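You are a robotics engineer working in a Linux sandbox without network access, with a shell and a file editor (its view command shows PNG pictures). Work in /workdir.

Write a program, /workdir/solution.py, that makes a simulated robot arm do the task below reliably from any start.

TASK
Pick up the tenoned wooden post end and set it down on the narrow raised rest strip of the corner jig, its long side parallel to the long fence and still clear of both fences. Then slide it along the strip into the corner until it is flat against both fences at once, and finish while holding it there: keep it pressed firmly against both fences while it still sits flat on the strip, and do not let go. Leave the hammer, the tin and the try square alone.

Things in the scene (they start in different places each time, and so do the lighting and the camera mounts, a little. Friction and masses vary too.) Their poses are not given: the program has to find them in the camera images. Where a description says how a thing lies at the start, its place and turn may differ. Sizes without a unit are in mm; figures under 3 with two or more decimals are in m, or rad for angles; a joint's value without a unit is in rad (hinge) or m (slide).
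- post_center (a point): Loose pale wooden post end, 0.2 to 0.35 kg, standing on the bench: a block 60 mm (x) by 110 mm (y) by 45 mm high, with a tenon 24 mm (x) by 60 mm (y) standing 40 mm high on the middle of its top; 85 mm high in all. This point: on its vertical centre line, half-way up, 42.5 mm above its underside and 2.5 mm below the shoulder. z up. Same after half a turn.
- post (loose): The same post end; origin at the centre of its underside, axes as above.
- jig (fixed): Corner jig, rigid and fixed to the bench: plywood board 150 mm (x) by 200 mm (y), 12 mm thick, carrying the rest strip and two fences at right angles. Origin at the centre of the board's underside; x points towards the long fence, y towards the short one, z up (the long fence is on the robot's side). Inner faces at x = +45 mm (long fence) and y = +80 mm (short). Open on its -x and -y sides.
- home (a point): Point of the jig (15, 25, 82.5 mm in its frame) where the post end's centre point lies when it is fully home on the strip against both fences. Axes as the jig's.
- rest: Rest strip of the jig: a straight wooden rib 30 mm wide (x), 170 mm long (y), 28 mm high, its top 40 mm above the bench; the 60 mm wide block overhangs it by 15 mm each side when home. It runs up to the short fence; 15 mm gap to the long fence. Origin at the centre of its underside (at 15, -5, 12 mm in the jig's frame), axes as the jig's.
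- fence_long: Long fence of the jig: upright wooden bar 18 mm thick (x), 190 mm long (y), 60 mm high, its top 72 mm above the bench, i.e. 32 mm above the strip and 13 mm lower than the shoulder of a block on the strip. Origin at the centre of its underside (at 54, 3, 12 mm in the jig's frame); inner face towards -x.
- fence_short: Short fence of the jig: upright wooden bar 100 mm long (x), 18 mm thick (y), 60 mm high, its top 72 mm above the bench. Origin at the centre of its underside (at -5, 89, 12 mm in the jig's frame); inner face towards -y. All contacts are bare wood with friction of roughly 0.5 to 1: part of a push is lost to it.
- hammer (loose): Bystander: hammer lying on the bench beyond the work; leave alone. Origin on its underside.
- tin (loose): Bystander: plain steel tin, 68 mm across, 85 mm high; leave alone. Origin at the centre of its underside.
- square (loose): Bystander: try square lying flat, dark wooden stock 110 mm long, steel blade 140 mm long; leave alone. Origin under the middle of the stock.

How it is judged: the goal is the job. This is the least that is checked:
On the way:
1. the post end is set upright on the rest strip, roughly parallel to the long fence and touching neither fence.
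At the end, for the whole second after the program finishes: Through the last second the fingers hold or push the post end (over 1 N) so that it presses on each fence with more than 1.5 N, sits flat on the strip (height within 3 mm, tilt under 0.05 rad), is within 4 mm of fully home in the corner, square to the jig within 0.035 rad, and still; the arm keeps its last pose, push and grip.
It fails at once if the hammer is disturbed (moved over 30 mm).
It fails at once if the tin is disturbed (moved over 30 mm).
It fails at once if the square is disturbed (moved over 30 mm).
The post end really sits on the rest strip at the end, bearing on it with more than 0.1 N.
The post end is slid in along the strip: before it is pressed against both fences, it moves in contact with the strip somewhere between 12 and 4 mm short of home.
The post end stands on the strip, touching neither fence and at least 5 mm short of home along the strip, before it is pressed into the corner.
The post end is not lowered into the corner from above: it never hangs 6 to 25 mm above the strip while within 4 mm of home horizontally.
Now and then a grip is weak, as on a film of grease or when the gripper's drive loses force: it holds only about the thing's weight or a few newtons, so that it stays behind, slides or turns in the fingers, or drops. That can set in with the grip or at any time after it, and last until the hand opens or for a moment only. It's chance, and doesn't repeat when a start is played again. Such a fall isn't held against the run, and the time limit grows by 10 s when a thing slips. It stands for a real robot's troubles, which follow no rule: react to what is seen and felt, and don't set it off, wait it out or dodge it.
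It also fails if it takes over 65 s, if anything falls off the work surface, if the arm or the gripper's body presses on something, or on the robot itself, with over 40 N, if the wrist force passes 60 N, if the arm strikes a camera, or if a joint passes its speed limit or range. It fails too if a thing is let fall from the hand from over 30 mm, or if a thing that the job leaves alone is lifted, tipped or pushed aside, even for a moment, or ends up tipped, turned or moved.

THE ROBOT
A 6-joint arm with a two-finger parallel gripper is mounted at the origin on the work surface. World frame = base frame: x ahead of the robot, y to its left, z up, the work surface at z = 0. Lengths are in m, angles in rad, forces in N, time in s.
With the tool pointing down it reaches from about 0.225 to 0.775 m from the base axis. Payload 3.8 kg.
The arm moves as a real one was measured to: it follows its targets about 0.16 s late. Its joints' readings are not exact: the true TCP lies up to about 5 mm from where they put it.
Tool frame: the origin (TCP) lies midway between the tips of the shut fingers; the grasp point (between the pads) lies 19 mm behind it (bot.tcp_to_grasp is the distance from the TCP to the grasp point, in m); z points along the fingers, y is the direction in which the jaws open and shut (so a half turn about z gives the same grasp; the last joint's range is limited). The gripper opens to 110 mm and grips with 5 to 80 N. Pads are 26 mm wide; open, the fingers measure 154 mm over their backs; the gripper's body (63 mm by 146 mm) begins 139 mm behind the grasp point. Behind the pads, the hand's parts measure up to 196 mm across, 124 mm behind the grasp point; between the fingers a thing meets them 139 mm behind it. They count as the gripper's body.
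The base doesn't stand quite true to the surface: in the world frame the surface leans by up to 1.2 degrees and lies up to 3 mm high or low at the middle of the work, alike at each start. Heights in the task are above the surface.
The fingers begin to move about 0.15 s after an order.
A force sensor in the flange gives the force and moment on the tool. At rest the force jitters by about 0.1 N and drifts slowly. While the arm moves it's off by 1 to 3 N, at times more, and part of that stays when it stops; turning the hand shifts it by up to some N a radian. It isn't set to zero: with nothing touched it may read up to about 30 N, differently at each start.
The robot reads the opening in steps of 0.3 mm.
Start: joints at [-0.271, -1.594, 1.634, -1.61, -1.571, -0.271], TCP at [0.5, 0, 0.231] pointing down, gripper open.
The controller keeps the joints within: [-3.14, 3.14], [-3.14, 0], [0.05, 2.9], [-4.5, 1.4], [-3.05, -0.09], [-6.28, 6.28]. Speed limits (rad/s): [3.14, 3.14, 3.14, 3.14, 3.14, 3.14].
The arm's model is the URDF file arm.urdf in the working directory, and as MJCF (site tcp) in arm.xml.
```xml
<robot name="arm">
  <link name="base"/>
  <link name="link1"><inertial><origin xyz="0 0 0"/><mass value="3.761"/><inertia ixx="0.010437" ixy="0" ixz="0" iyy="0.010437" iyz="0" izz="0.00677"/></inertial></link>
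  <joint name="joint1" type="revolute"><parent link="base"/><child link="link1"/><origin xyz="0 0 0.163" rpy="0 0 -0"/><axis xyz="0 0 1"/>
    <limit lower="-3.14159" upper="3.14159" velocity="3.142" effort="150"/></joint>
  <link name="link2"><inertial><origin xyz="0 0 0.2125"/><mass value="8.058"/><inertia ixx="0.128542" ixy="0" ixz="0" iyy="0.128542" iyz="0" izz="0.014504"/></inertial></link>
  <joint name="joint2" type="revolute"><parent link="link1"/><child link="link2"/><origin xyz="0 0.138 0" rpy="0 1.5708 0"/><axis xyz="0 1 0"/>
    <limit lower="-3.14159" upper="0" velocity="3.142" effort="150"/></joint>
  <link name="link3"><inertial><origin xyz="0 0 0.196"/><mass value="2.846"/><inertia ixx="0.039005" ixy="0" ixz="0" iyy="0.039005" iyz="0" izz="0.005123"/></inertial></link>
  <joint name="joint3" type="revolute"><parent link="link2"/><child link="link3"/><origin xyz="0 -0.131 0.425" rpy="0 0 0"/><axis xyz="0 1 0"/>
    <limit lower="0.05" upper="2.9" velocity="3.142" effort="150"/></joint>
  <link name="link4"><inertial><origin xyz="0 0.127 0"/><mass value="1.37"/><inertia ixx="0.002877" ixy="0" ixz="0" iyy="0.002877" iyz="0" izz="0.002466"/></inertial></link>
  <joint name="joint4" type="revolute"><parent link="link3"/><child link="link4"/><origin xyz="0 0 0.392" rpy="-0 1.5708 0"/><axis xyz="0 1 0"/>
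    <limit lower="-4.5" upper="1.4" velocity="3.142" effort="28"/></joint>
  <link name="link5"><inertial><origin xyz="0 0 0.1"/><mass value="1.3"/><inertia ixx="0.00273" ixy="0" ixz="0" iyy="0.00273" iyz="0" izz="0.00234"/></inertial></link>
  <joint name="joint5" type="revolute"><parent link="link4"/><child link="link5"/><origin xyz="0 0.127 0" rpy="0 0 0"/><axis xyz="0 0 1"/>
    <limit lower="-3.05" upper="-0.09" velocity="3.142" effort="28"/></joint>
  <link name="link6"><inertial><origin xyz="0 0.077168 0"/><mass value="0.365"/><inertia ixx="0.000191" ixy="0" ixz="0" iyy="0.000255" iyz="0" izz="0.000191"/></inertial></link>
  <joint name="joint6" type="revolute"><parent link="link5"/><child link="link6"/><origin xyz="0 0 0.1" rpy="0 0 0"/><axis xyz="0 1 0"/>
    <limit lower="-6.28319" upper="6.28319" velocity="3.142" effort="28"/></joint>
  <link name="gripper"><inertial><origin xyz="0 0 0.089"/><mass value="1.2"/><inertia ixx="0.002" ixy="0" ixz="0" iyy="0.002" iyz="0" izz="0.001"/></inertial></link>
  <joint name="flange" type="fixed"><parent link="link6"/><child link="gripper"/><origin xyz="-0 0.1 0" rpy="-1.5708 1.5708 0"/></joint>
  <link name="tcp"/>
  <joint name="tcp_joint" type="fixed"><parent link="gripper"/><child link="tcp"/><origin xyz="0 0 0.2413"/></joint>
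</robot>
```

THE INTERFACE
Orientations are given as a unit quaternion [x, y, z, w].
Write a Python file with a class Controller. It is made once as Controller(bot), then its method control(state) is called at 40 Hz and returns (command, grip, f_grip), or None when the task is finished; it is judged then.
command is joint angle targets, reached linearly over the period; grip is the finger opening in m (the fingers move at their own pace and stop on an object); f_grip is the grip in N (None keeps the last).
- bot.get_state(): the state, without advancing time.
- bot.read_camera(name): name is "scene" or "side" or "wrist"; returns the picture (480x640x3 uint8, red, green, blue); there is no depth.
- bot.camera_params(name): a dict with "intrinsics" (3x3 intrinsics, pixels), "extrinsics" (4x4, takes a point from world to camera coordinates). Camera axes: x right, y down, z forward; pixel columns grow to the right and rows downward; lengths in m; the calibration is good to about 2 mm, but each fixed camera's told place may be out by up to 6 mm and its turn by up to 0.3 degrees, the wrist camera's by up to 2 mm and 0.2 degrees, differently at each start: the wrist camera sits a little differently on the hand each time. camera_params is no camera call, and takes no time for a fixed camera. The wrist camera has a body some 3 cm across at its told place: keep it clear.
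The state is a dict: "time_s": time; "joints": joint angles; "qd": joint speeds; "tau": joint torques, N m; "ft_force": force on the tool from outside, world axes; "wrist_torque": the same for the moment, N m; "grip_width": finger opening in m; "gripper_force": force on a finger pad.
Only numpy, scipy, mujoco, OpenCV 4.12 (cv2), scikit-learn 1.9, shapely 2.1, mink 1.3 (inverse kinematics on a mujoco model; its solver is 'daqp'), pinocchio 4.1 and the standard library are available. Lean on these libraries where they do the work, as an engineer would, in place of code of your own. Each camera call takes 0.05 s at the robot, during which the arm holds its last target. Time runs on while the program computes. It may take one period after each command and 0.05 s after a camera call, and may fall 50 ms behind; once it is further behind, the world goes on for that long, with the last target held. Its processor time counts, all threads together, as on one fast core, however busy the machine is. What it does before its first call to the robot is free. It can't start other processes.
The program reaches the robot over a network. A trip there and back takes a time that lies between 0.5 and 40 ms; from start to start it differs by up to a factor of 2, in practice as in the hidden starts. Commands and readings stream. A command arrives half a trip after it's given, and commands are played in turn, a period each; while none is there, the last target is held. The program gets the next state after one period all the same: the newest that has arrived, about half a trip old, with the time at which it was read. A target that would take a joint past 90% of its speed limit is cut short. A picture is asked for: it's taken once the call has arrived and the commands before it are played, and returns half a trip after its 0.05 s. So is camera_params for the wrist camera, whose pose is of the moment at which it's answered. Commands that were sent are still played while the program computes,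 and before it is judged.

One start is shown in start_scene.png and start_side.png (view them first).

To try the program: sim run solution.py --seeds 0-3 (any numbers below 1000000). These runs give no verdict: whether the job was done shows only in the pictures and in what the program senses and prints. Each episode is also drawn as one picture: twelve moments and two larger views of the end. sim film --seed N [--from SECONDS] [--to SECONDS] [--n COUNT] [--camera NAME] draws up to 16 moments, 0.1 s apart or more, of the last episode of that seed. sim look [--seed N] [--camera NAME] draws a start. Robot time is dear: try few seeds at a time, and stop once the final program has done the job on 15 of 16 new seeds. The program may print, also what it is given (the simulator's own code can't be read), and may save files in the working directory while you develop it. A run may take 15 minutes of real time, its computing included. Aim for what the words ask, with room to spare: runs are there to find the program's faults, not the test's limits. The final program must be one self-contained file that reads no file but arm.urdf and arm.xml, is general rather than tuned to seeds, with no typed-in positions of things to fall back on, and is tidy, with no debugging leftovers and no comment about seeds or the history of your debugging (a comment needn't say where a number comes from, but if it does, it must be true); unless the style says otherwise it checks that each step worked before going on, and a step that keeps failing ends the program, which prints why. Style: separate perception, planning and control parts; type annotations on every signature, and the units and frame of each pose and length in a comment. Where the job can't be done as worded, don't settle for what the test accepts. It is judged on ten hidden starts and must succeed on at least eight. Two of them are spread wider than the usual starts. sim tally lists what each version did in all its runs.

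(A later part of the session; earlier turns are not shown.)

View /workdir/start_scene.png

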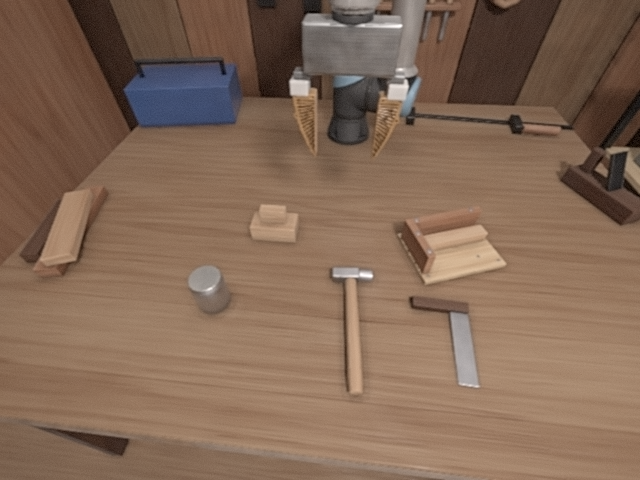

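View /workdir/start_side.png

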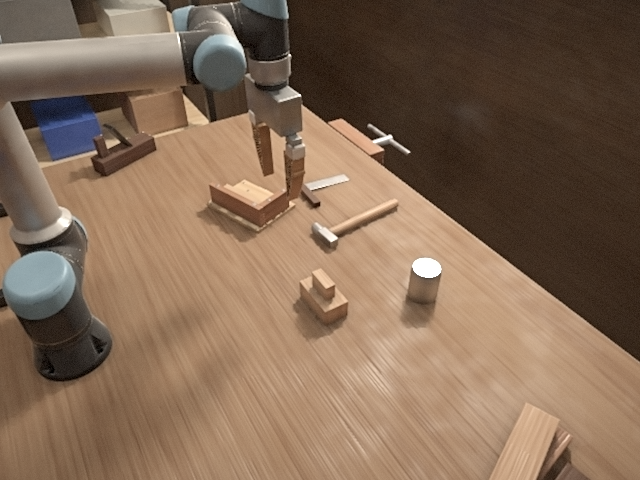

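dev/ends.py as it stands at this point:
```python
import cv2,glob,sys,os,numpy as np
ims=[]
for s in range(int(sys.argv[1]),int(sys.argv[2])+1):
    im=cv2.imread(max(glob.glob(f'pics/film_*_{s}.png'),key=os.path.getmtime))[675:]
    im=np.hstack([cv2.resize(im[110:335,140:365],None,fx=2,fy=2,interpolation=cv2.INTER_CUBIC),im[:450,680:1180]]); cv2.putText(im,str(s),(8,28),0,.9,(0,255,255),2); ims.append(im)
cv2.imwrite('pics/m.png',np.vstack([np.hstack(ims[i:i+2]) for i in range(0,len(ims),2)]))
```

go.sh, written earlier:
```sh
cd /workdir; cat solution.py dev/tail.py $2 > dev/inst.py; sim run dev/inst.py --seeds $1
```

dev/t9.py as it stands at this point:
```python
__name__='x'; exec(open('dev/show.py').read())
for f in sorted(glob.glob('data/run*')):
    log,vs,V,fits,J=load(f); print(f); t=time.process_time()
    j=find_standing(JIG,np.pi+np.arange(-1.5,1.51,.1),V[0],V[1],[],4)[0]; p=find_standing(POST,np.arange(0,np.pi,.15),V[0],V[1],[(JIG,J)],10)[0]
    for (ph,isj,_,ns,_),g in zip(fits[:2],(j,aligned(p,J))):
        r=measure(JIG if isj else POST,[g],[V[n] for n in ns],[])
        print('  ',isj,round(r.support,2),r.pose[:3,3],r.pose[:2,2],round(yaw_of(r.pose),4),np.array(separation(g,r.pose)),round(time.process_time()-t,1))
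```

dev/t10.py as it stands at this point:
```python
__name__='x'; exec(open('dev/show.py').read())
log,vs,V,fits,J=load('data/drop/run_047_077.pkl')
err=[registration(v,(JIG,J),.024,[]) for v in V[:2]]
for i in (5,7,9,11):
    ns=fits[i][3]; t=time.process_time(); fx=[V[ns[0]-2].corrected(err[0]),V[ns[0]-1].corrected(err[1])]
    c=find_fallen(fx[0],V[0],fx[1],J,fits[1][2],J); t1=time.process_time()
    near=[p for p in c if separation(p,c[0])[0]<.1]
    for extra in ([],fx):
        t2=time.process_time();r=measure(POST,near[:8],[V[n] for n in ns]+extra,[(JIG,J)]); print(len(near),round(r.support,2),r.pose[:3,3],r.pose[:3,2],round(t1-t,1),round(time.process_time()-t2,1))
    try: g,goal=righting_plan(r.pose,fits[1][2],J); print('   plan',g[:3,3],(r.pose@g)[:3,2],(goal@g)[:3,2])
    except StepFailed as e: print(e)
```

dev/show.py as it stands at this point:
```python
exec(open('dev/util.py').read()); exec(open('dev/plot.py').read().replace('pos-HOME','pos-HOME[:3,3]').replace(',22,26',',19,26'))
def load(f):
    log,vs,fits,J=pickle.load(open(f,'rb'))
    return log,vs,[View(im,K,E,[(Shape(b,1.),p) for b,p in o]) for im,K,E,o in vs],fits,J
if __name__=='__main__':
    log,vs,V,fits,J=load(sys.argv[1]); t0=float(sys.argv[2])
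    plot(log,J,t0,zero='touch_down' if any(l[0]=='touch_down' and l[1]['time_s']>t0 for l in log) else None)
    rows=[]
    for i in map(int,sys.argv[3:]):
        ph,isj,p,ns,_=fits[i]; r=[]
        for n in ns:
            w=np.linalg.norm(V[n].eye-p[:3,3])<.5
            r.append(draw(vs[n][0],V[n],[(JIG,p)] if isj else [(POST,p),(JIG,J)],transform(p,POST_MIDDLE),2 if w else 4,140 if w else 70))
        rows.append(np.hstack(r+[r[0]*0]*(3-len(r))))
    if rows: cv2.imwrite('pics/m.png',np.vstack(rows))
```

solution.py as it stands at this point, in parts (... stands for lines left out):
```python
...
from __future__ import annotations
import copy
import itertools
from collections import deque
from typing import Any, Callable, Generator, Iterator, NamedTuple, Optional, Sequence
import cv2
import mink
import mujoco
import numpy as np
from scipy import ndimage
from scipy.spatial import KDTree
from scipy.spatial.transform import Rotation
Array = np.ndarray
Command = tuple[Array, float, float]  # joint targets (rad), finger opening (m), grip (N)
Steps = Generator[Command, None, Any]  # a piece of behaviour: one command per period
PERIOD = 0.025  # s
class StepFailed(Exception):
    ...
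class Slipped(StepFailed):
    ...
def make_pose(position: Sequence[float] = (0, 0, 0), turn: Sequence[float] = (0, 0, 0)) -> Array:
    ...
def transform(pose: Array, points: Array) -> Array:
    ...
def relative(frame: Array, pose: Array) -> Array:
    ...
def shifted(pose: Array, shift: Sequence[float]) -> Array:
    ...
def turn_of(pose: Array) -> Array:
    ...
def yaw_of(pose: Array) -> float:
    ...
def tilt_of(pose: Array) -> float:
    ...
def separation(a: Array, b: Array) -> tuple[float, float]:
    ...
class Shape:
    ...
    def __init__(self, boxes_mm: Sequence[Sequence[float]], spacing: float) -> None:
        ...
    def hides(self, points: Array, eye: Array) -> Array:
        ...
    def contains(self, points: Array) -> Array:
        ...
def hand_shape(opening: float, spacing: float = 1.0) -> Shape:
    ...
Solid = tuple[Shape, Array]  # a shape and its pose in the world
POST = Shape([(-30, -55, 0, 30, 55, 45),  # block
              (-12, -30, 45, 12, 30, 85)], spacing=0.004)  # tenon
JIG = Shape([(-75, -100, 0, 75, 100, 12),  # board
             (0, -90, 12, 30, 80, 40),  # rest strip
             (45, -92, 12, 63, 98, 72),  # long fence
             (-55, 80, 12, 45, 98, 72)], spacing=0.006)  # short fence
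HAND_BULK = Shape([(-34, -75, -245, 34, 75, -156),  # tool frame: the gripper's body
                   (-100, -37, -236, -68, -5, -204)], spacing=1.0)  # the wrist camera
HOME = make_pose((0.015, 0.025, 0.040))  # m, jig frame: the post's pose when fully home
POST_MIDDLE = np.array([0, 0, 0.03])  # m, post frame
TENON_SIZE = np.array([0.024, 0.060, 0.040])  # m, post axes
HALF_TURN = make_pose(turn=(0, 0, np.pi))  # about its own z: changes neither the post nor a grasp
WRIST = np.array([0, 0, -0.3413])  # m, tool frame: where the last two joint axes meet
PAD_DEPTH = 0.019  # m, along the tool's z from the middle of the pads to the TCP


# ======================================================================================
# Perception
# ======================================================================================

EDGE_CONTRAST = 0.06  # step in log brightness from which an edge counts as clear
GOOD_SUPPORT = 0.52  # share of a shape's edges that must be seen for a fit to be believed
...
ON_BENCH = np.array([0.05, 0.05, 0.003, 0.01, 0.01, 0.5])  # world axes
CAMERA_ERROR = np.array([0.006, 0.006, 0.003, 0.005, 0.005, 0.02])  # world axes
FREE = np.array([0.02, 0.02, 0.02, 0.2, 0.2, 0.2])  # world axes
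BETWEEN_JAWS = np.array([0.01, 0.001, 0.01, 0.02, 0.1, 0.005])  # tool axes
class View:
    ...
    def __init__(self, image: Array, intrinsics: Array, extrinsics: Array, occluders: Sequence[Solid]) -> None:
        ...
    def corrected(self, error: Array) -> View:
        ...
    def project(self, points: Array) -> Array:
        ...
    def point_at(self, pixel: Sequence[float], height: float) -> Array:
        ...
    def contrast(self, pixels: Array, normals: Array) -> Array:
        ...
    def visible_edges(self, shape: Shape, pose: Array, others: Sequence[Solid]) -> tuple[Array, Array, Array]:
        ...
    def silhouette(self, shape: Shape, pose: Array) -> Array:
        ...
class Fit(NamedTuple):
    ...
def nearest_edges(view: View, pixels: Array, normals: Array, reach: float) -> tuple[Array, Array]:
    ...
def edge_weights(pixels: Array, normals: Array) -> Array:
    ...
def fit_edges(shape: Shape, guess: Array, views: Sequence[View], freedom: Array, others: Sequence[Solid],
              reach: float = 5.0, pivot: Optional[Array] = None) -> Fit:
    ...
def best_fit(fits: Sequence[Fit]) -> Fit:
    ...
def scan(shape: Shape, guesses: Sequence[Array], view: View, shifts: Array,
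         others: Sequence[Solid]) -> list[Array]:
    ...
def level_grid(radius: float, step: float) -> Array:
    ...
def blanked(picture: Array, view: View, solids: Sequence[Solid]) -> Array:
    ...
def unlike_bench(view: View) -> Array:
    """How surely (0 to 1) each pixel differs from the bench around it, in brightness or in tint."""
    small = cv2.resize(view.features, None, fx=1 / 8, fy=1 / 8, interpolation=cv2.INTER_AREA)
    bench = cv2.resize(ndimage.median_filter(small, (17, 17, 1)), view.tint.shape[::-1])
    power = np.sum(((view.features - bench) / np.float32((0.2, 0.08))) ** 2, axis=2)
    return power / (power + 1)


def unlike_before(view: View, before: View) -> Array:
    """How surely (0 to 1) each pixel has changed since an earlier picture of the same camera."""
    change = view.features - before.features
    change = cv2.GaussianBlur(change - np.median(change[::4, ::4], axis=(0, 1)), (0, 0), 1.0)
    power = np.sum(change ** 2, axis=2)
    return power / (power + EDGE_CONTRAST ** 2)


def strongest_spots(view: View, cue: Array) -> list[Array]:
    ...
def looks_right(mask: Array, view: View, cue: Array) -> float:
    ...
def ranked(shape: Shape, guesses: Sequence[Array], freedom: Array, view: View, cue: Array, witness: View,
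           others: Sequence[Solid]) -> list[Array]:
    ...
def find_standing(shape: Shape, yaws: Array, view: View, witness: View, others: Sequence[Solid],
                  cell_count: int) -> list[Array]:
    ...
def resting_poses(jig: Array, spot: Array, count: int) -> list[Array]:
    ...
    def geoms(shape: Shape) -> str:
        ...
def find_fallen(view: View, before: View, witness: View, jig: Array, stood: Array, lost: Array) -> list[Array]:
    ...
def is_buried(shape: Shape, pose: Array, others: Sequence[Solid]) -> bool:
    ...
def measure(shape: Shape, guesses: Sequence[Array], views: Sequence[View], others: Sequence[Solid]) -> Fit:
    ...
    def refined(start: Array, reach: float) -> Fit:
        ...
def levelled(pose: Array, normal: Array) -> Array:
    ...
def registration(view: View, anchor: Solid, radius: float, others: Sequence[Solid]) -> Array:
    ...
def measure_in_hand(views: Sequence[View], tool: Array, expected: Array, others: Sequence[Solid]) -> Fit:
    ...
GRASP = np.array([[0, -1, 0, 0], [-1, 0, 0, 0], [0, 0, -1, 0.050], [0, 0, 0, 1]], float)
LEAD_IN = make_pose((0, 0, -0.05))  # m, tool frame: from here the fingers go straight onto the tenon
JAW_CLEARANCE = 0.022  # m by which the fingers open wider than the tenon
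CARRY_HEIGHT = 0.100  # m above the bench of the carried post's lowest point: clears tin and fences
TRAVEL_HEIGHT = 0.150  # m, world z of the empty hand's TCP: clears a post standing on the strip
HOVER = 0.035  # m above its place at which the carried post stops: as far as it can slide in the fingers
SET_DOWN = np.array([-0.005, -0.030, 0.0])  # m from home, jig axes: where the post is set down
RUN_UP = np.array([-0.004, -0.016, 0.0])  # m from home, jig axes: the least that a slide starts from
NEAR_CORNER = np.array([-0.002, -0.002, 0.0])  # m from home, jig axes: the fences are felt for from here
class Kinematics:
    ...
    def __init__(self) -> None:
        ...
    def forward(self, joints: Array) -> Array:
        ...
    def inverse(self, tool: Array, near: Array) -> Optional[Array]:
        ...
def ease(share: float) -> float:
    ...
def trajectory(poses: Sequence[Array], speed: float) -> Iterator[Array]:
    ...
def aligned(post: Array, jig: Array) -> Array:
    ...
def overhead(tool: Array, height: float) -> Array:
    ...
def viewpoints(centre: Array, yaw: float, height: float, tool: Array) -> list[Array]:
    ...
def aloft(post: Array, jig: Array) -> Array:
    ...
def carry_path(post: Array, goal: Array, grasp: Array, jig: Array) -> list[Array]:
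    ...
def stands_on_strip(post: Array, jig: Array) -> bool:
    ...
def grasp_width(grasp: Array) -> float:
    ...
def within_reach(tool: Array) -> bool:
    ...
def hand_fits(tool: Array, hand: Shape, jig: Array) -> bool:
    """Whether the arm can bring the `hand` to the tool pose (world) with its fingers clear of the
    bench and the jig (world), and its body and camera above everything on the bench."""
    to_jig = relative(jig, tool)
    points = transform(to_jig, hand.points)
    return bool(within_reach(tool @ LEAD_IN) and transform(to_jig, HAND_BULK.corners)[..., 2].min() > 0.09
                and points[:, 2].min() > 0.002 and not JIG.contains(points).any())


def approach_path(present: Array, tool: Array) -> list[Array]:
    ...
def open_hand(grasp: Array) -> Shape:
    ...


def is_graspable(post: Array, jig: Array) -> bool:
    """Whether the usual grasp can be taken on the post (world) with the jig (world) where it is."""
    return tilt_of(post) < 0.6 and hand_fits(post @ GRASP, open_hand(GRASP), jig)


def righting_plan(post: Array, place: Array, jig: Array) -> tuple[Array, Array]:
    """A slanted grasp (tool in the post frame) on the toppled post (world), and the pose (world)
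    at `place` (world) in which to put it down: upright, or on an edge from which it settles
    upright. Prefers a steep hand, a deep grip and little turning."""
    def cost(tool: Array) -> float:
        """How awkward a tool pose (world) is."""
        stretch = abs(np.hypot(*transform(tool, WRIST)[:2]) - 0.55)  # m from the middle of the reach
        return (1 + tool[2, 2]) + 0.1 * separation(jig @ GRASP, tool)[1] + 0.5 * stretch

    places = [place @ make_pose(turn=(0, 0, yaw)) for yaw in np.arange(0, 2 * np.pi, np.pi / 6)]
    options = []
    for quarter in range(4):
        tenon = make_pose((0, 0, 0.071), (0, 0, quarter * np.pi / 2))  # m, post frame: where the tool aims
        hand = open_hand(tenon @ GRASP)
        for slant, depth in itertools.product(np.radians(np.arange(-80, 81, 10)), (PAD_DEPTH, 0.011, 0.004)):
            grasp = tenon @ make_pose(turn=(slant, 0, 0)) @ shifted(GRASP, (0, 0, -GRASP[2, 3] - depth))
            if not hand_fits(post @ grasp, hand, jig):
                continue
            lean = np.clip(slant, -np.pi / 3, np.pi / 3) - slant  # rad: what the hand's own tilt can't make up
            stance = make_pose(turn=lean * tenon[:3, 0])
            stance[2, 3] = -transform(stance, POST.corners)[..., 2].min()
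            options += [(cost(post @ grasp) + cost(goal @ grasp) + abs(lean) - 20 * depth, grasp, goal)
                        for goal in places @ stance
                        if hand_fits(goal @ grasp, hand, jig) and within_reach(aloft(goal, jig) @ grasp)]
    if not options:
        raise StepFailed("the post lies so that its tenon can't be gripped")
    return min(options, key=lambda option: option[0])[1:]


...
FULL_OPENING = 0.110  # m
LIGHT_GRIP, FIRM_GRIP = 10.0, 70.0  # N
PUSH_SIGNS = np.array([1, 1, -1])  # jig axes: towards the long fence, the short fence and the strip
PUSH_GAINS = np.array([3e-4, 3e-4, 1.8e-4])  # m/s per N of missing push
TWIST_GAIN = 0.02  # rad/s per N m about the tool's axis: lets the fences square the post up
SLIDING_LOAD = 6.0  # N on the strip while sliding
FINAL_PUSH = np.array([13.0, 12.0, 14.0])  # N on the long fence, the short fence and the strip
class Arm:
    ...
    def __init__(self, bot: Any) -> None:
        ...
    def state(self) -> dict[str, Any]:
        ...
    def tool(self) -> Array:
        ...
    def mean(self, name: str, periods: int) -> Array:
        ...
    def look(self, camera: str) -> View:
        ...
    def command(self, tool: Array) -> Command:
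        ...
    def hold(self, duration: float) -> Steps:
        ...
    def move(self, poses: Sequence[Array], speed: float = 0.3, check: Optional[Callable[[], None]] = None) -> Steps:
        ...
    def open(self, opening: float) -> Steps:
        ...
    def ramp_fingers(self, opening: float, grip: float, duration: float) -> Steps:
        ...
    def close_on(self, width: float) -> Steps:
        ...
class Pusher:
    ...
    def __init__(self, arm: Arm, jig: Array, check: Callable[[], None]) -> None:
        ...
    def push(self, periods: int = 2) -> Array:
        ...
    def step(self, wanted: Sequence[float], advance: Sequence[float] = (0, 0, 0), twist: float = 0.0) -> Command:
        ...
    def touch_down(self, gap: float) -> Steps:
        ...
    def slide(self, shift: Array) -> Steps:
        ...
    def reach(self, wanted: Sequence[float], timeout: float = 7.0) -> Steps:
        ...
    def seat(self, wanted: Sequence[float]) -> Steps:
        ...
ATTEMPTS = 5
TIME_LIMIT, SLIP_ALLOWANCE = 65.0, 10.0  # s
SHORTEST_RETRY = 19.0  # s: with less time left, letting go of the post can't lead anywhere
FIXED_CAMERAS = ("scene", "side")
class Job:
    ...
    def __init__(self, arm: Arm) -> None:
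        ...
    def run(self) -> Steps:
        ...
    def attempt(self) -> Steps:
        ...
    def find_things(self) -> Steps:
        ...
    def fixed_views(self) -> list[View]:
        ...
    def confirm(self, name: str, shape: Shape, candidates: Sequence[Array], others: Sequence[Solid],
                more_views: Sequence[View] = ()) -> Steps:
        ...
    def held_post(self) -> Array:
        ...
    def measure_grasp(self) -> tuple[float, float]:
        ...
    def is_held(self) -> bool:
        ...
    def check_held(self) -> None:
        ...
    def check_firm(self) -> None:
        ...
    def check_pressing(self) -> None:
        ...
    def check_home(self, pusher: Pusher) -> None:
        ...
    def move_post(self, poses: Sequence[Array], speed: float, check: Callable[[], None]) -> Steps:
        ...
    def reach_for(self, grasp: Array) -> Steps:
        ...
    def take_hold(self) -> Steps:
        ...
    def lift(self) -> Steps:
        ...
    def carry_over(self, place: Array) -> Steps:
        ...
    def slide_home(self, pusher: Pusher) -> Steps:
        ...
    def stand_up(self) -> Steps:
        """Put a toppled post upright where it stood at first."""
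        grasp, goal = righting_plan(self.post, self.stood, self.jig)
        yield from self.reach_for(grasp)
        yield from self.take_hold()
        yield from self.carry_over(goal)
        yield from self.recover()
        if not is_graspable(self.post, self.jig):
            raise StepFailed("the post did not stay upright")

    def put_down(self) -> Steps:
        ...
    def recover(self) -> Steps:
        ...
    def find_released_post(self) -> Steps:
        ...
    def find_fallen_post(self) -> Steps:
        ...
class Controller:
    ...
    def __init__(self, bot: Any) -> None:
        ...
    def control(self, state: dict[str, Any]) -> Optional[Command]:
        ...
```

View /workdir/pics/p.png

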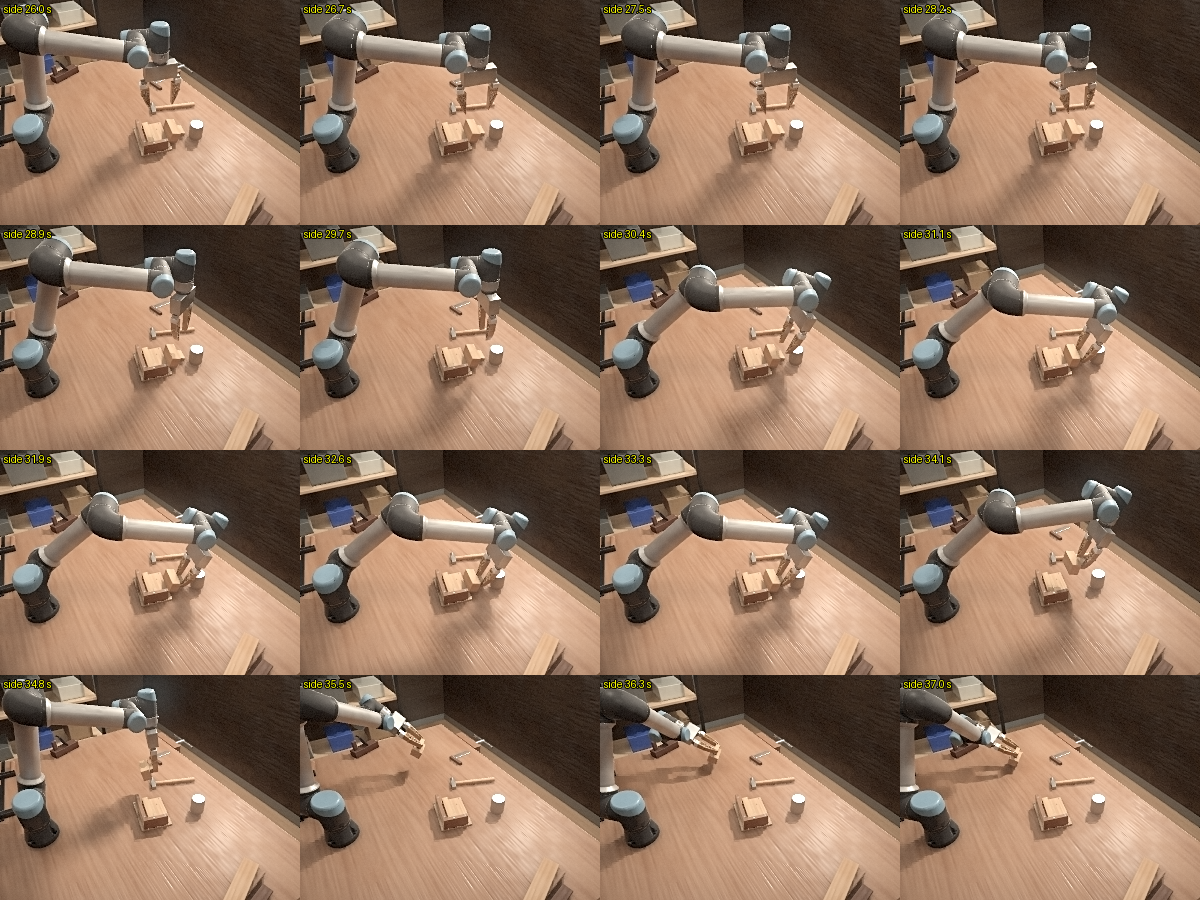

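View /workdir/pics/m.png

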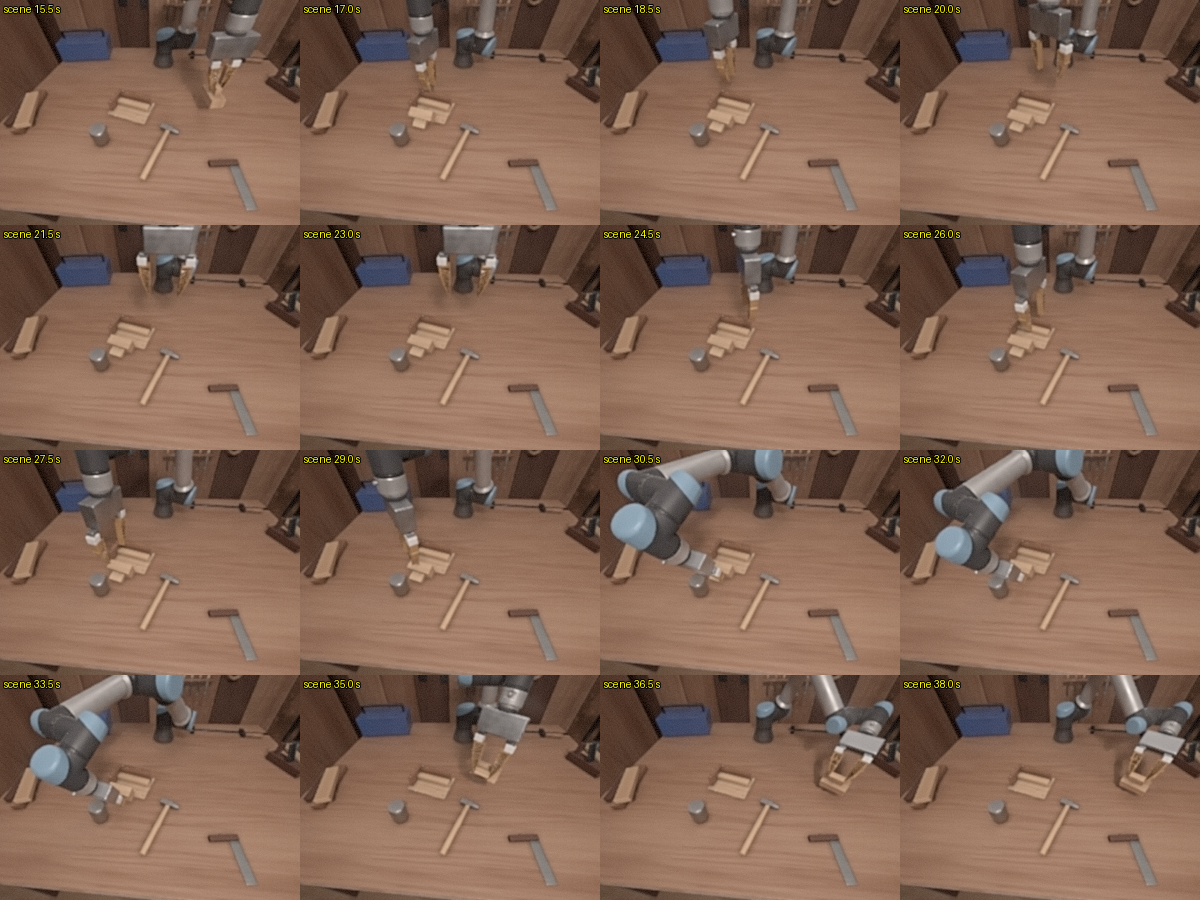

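```bash
cd /workdir; cp solution.py dev/v13.py; python3 - <<'E'
exec(open('dev/ed.py').read())
rep("def unlike_before",'''class Bystanders:
    """The space that things to be left alone may fill: what no camera sees as bench or as a known thing."""

    def __init__(self, views: Sequence[View], known: Sequence[Solid]) -> None:
        self.views, self.masks = views, []
        for view in views:
            mask = ndimage.binary_opening(blanked(unlike_bench(view), view, known) > 0.4)
            mask = ndimage.binary_closing(mask, np.ones((25, 25)))
            self.masks.append(ndimage.binary_dilation(mask, iterations=4).astype(np.uint8))

    def may_fill(self, points: Array) -> bool:
        """Whether any of the points (m, world) may lie in such a thing."""
        points = points[points[:, 2] < TALLEST_THING]
        hits = [ndimage.map_coordinates(mask, view.project(points).T[::-1], order=0, cval=1)
                for view, mask in zip(self.views, self.masks)]
        return bool(np.all(hits, axis=0).any())


def unlike_before''')
rep("PAD_DEPTH = ","TALLEST_THING = 0.09  # m above the bench: the tin, with a little to spare\nPAD_DEPTH = ")
rep("[..., 2].min() > 0.09\n                and","[..., 2].min() > TALLEST_THING\n                and")
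rep("place: Array, jig: Array) -> tuple[Array, Array]:","place: Array, jig: Array, bystanders: Bystanders) -> tuple[Array, Array]:")
rep('''            if not hand_fits(post @ grasp, hand, jig):
''','''            swept = np.vstack([transform(post @ grasp @ stage, hand.points) for stage in (LEAD_IN, np.eye(4))])
            if not hand_fits(post @ grasp, hand, jig) or bystanders.may_fill(swept):
''')
rep("the post lies so that its tenon can't be gripped","the toppled post's tenon can't be reached without touching something else")
rep("        grasp, goal = righting_plan(self.post, self.stood, self.jig)\n","        bystanders = Bystanders(self.first_views, [(JIG, self.jig), (POST, self.stood)])\n        grasp, goal = righting_plan(self.post, self.stood, self.jig, bystanders)\n")
save()
E
cat > dev/t12.py <<'E'
__name__='x'; exec(open('dev/show.py').read()); rows=[]
for f,i in (('data/run_050_084.pkl',5),('data/drop/run_047_077.pkl',7)):
    log,vs,V,fits,J=load(f); t=time.process_time(); B=Bystanders(V[:2],[(JIG,J),(POST,fits[1][2])])
    for dy in (0,.04,.08):
        try: g,goal=righting_plan(shifted(fits[i][2],-dy*J[:3,1]),fits[1][2],J,B); print(f,dy,'plan',(fits[i][2]@g)[:3,2])
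        except StepFailed as e: print(f,dy,e)
    print(time.process_time()-t)
    rows.append(np.hstack([np.where(m[...,None]>0,vs[k][0][...,::-1]//2+np.uint8([0,110,0]),vs[k][0][...,::-1]) for k,m in enumerate(B.masks)]))
cv2.imwrite('pics/m.png',np.vstack(rows))
E
OMP_NUM_THREADS=1 python3 dev/t12.py; awk 'length>120{print FNR}' solution.py
```

View /workdir/pics/m.png

```text
data/run_050_084.pkl 0 plan [ 0.2237  0.7811 -0.583 ]
data/run_050_084.pkl 0.04 plan [ 0.2237  0.7811 -0.583 ]
data/run_050_084.pkl 0.08 plan [ 0.2237  0.7811 -0.583 ]
0.625500543
data/drop/run_047_077.pkl 0 the toppled post's tenon can't be reached without touching something else
data/drop/run_047_077.pkl 0.04 the toppled post's tenon can't be reached without touching something else
data/drop/run_047_077.pkl 0.08 the toppled post's tenon can't be reached without touching something else
0.3814864079999998
```

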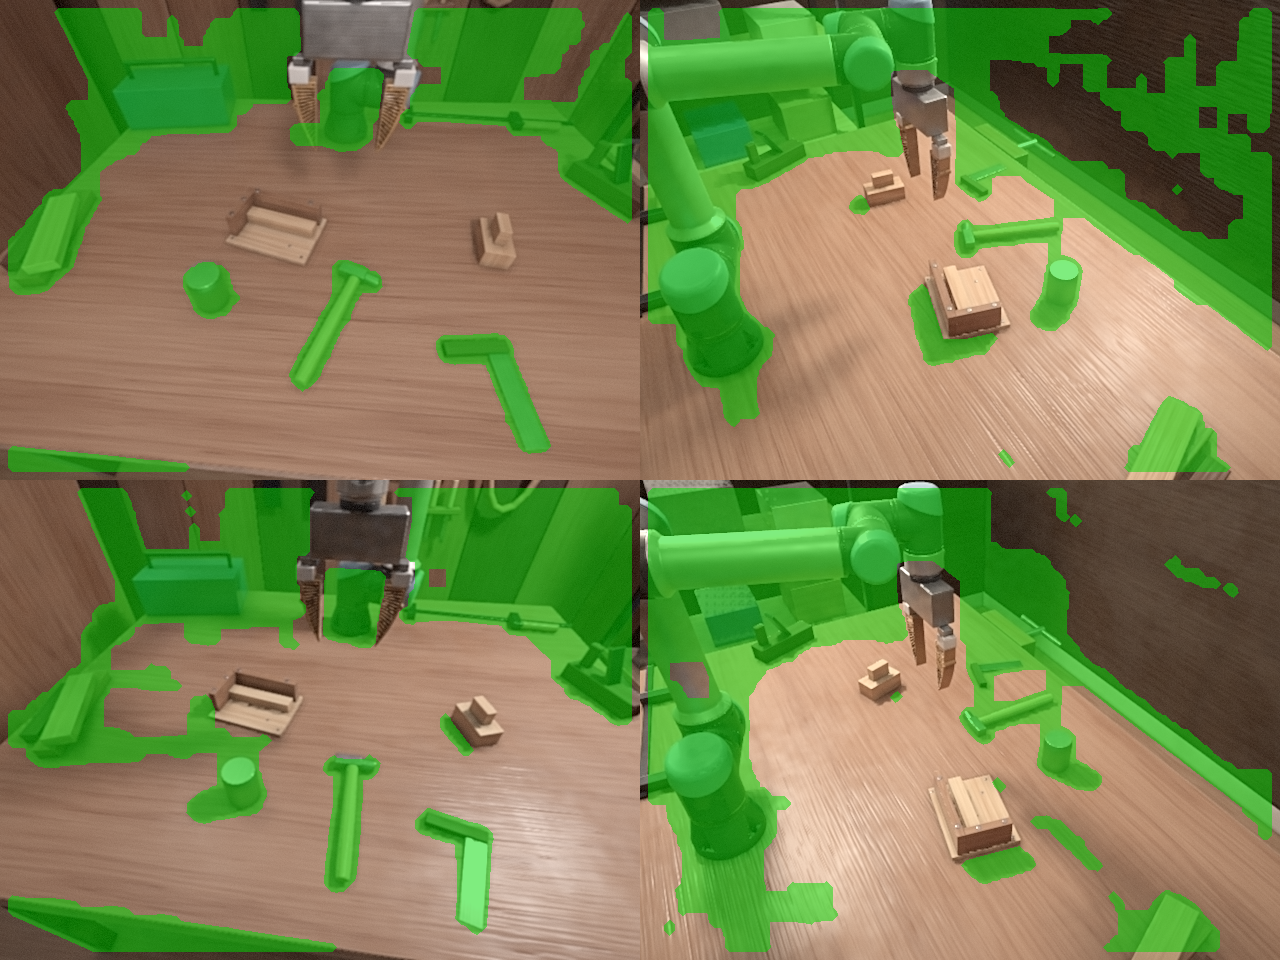

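```bash
cd /workdir; sed -i "s/can't be reached without touching something else/can't be reached through space seen to be free/" solution.py; sh dev/go.sh 7 dev/drop.py | grep -v -e " measure " -e " hand "; sim tally | tail -2; sim run solution.py --seeds 300-303 | grep -v -e drawn -e printed
```

```text
seed 7: ran (64.78 s, 18.5 s of it while the program computed)
  peaks (forces smoothed over 0.04 s; joint_speed as a share of its limit): {'wrist_N': 3.83, 'joint_speed': 0.65}
  printed:
    FORCED DROP 20.5917 [ 0.0295 -0.0942  0.1491]
    Trying again at 21.1 s: the post is not in the fingers.
    Trying again at 31.1 s: the toppled post's tenon can't be reached through space seen to be free.
    Trying again at 41.4 s: the toppled post's tenon can't be reached through space seen to be free.
    Trying again at 52.0 s: the toppled post's tenon can't be reached through space seen to be free.
    Giving up: the toppled post's tenon can't be reached through space seen to be free, in attempt 5 at 63 s.
    reach_for@13.3 take_hold@15.5 lift@16.9 carry_over@18.1 recover@21.1 find_fallen_post@22.7 confirm@25.5 recover@31.1 find_fallen_post@33.1 confirm@35.9 recover@41.4 find_fallen_post@43.7 confirm@46.5 recover@52.0 find_fallen_post@54.1 confirm@56.9 stand_up@62.6
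    pad dips [('carry_over', 18.5), ('carry_over', 20.8)]
    data/run_050_084.pkl
seed 7 drawn, picture: /workdir/pics/film_67_7.png
1 run
version 14, dev/inst.py: 1 runs, on seeds 7; peak wrist force 4 N, highest fall 7 mm, largest shift of a thing to be left alone 0 mm
The program as it stands hasn't run.
seed 300: ran (34.06 s, 7.22 s of it while the program computed)
  peaks (forces smoothed over 0.04 s; joint_speed as a share of its limit): {'wrist_N': 20.95, 'joint_speed': 0.6}
    Done: the post is seen 1.4 mm and 0.008 rad from home; the push on the long fence, short fence and strip is [12.6 11.8 13.4] N.
seed 301: ran (33.54 s, 7.17 s of it while the program computed)
  peaks (forces smoothed over 0.04 s; joint_speed as a share of its limit): {'wrist_N': 20.92, 'joint_speed': 0.37}
    Done: the post is seen 0.3 mm and 0.009 rad from home; the push on the long fence, short fence and strip is [12.8 12.3 13.5] N.
seed 302: ran (44.36 s, 8.07 s of it while the program computed)
  peaks (forces smoothed over 0.04 s; joint_speed as a share of its limit): {'wrist_N': 20.96, 'joint_speed': 0.65}
    Trying again at 17.2 s: the grip went weak.
    Done: the post is seen 0.8 mm and 0.010 rad from home; the push on the long fence, short fence and strip is [12.7 12.  13.9] N.
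seed 303: ran (35.34 s, 7.49 s of it while the program computed)
  peaks (forces smoothed over 0.04 s; joint_speed as a share of its limit): {'wrist_N': 21.15, 'joint_speed': 0.42}
    Done: the post is seen 1.6 mm and 0.014 rad from home; the push on the long fence, short fence and strip is [13.2 12.2 13.9] N.
4 run
```

```bash
cd /workdir; for r in 304-307 308-311 312-315; do sim run solution.py --seeds $r | grep -v -e drawn -e printed; done; python3 dev/ends.py 300 315; python3 -c "
import cv2,numpy as np; im=cv2.imread('pics/m.png'); cv2.imwrite('pics/m.png',cv2.resize(np.hstack([im[:1800],im[1800:]]),None,fx=.52,fy=.52,interpolation=cv2.INTER_AREA))"; sim tally | tail -1
python3 - <<'E'
import ast,re
s=open('solution.py').read(); t=ast.parse(s)
for n in ast.walk(t):
    if isinstance(n,ast.FunctionDef):
        if n.returns is None or any(a.annotation is None and a.arg!='self' for a in n.args.args): print('unannotated',n.name)
        if len(re.findall(r'\b'+n.name+r'\b',s))<2: print('unused',n.name)
print([c for c in re.findall(r'^([A-Z_]+) =',s,re.M) if len(re.findall(r'\b'+c+r'\b',s))<2], re.findall(r'(?i)seed|dbg|todo|pickle',s))
E
```

View /workdir/pics/m.png

```text
seed 304: ran (34.79 s, 7.32 s of it while the program computed)
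  peaks (forces smoothed over 0.04 s; joint_speed as a share of its limit): {'wrist_N': 20.78, 'joint_speed': 0.6}
    Done: the post is seen 1.0 mm and 0.009 rad from home; the push on the long fence, short fence and strip is [12.6 11.9 13.4] N.
seed 305: ran (35.5 s, 7.27 s of it while the program computed)
  peaks (forces smoothed over 0.04 s; joint_speed as a share of its limit): {'wrist_N': 21.24, 'joint_speed': 0.39}
    Done: the post is seen 0.5 mm and 0.006 rad from home; the push on the long fence, short fence and strip is [13.1 12.  14. ] N.
seed 306: ran (35.48 s, 7.22 s of it while the program computed)
  peaks (forces smoothed over 0.04 s; joint_speed as a share of its limit): {'wrist_N': 20.98, 'joint_speed': 0.34}
    Done: the post is seen 1.1 mm and 0.013 rad from home; the push on the long fence, short fence and strip is [13.3 12.3 13.6] N.
seed 307: ran (34.5 s, 7.04 s of it while the program computed)
  peaks (forces smoothed over 0.04 s; joint_speed as a share of its limit): {'wrist_N': 20.67, 'joint_speed': 0.52}
    Done: the post is seen 0.8 mm and 0.003 rad from home; the push on the long fence, short fence and strip is [12.8 12.4 13.6] N.
4 run
seed 308: ran (35.83 s, 7.22 s of it while the program computed)
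  peaks (forces smoothed over 0.04 s; joint_speed as a share of its limit): {'wrist_N': 20.75, 'joint_speed': 0.36}
    Done: the post is seen 0.6 mm and 0.001 rad from home; the push on the long fence, short fence and strip is [12.8 12.1 13.9] N.
seed 309: ran (35.59 s, 7.75 s of it while the program computed)
  peaks (forces smoothed over 0.04 s; joint_speed as a share of its limit): {'wrist_N': 20.32, 'joint_speed': 0.58}
    Done: the post is seen 1.1 mm and 0.019 rad from home; the push on the long fence, short fence and strip is [12.8 12.2 13.6] N.
seed 310: ran (36.68 s, 7.67 s of it while the program computed)
  peaks (forces smoothed over 0.04 s; joint_speed as a share of its limit): {'wrist_N': 20.96, 'joint_speed': 0.58}
    Done: the post is seen 1.0 mm and 0.008 rad from home; the push on the long fence, short fence and strip is [12.7 11.9 13.5] N.
seed 311: ran (35.33 s, 7.7 s of it while the program computed)
  peaks (forces smoothed over 0.04 s; joint_speed as a share of its limit): {'wrist_N': 20.44, 'joint_speed': 0.56}
    Done: the post is seen 0.7 mm and 0.011 rad from home; the push on the long fence, short fence and strip is [12.7 12.4 13.6] N.
4 run
seed 312: ran (35.5 s, 7.5 s of it while the program computed)
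  peaks (forces smoothed over 0.04 s; joint_speed as a share of its limit): {'wrist_N': 20.46, 'joint_speed': 0.63}
    Done: the post is seen 0.5 mm and 0.014 rad from home; the push on the long fence, short fence and strip is [12.7 12.  13.7] N.
seed 313: ran (35.26 s, 7.77 s of it while the program computed)
  peaks (forces smoothed over 0.04 s; joint_speed as a share of its limit): {'wrist_N': 19.97, 'joint_speed': 0.61}
    Done: the post is seen 0.6 mm and 0.009 rad from home; the push on the long fence, short fence and strip is [12.8 11.9 13.3] N.
seed 314: ran (33.88 s, 7.13 s of it while the program computed)
  peaks (forces smoothed over 0.04 s; joint_speed as a share of its limit): {'wrist_N': 21.94, 'joint_speed': 0.42}
    Done: the post is seen 0.7 mm and 0.005 rad from home; the push on the long fence, short fence and strip is [13.1 12.  14.2] N.
seed 315: ran (34.16 s, 6.96 s of it while the program computed)
  peaks (forces smoothed over 0.04 s; joint_speed as a share of its limit): {'wrist_N': 20.75, 'joint_speed': 0.58}
    Done: the post is seen 0.6 mm and 0.012 rad from home; the push on the long fence, short fence and strip is [12.9 12.3 13.3] N.
4 run
version 15, solution.py as it stands: 16 runs, on seeds 300-315; peak wrist force 22 N, highest fall 0 mm, largest shift of a thing to be left alone 0 mm
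unused control
[] []
```

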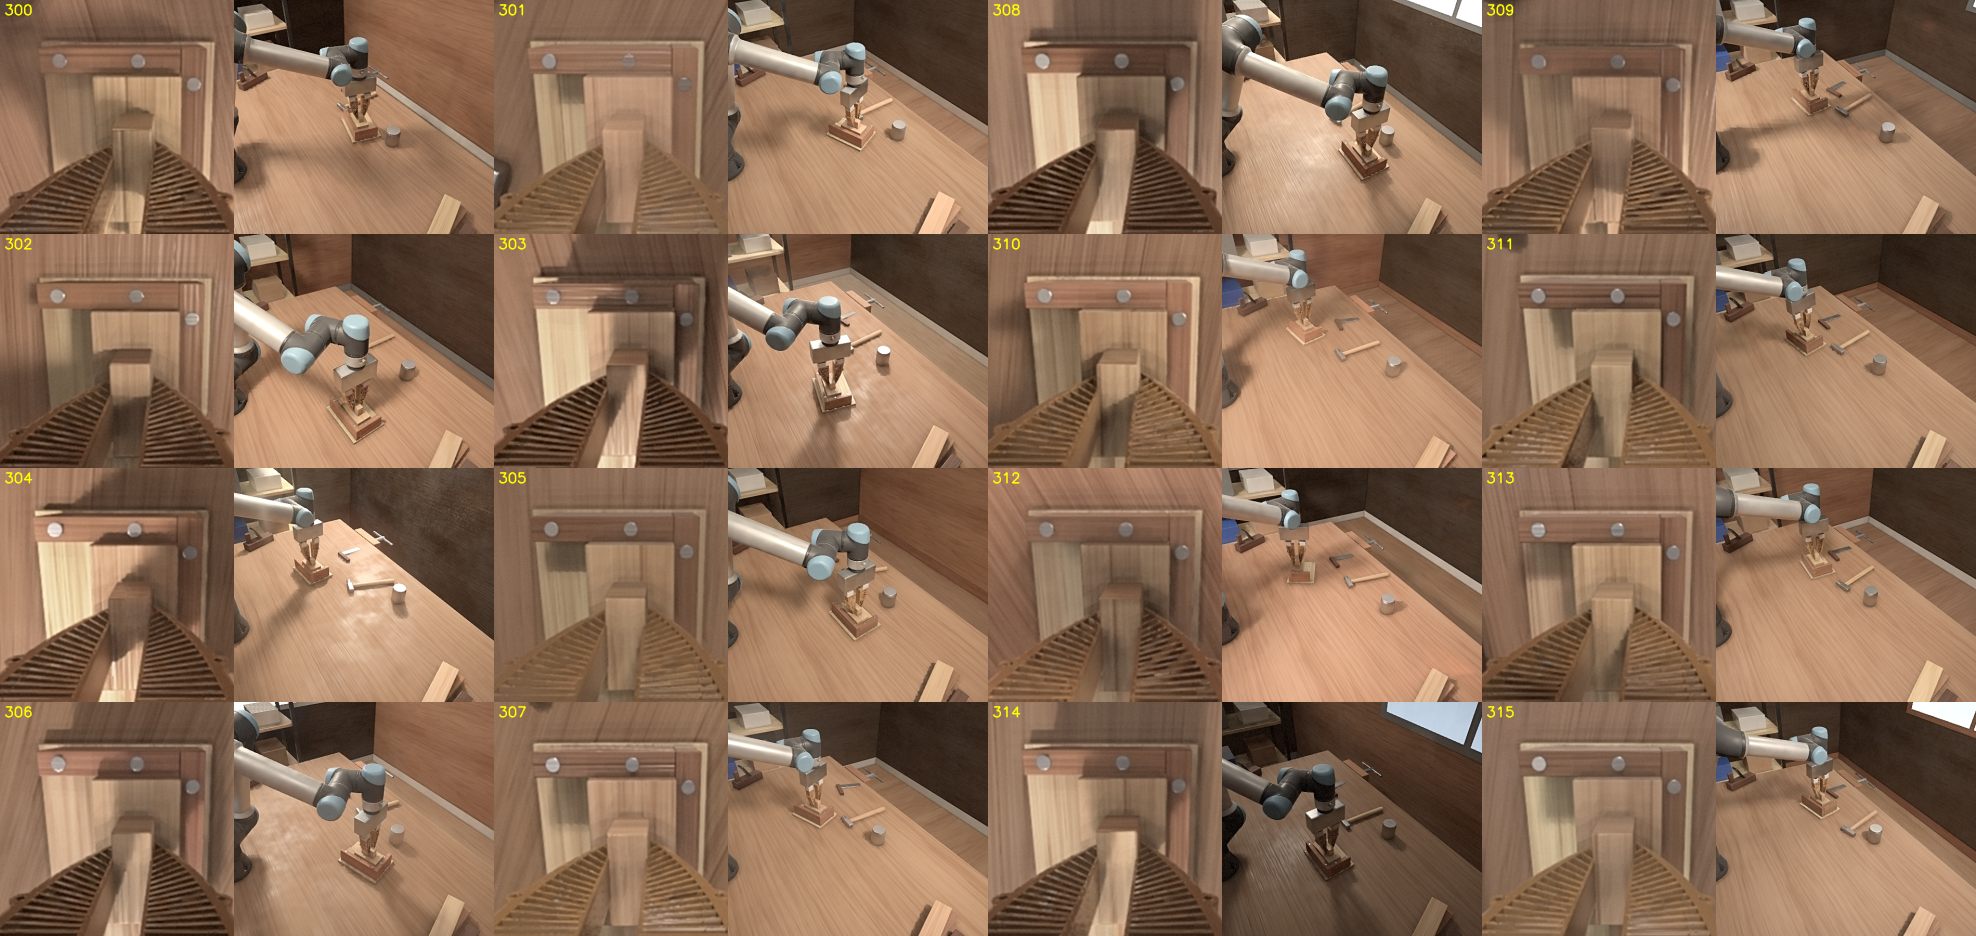

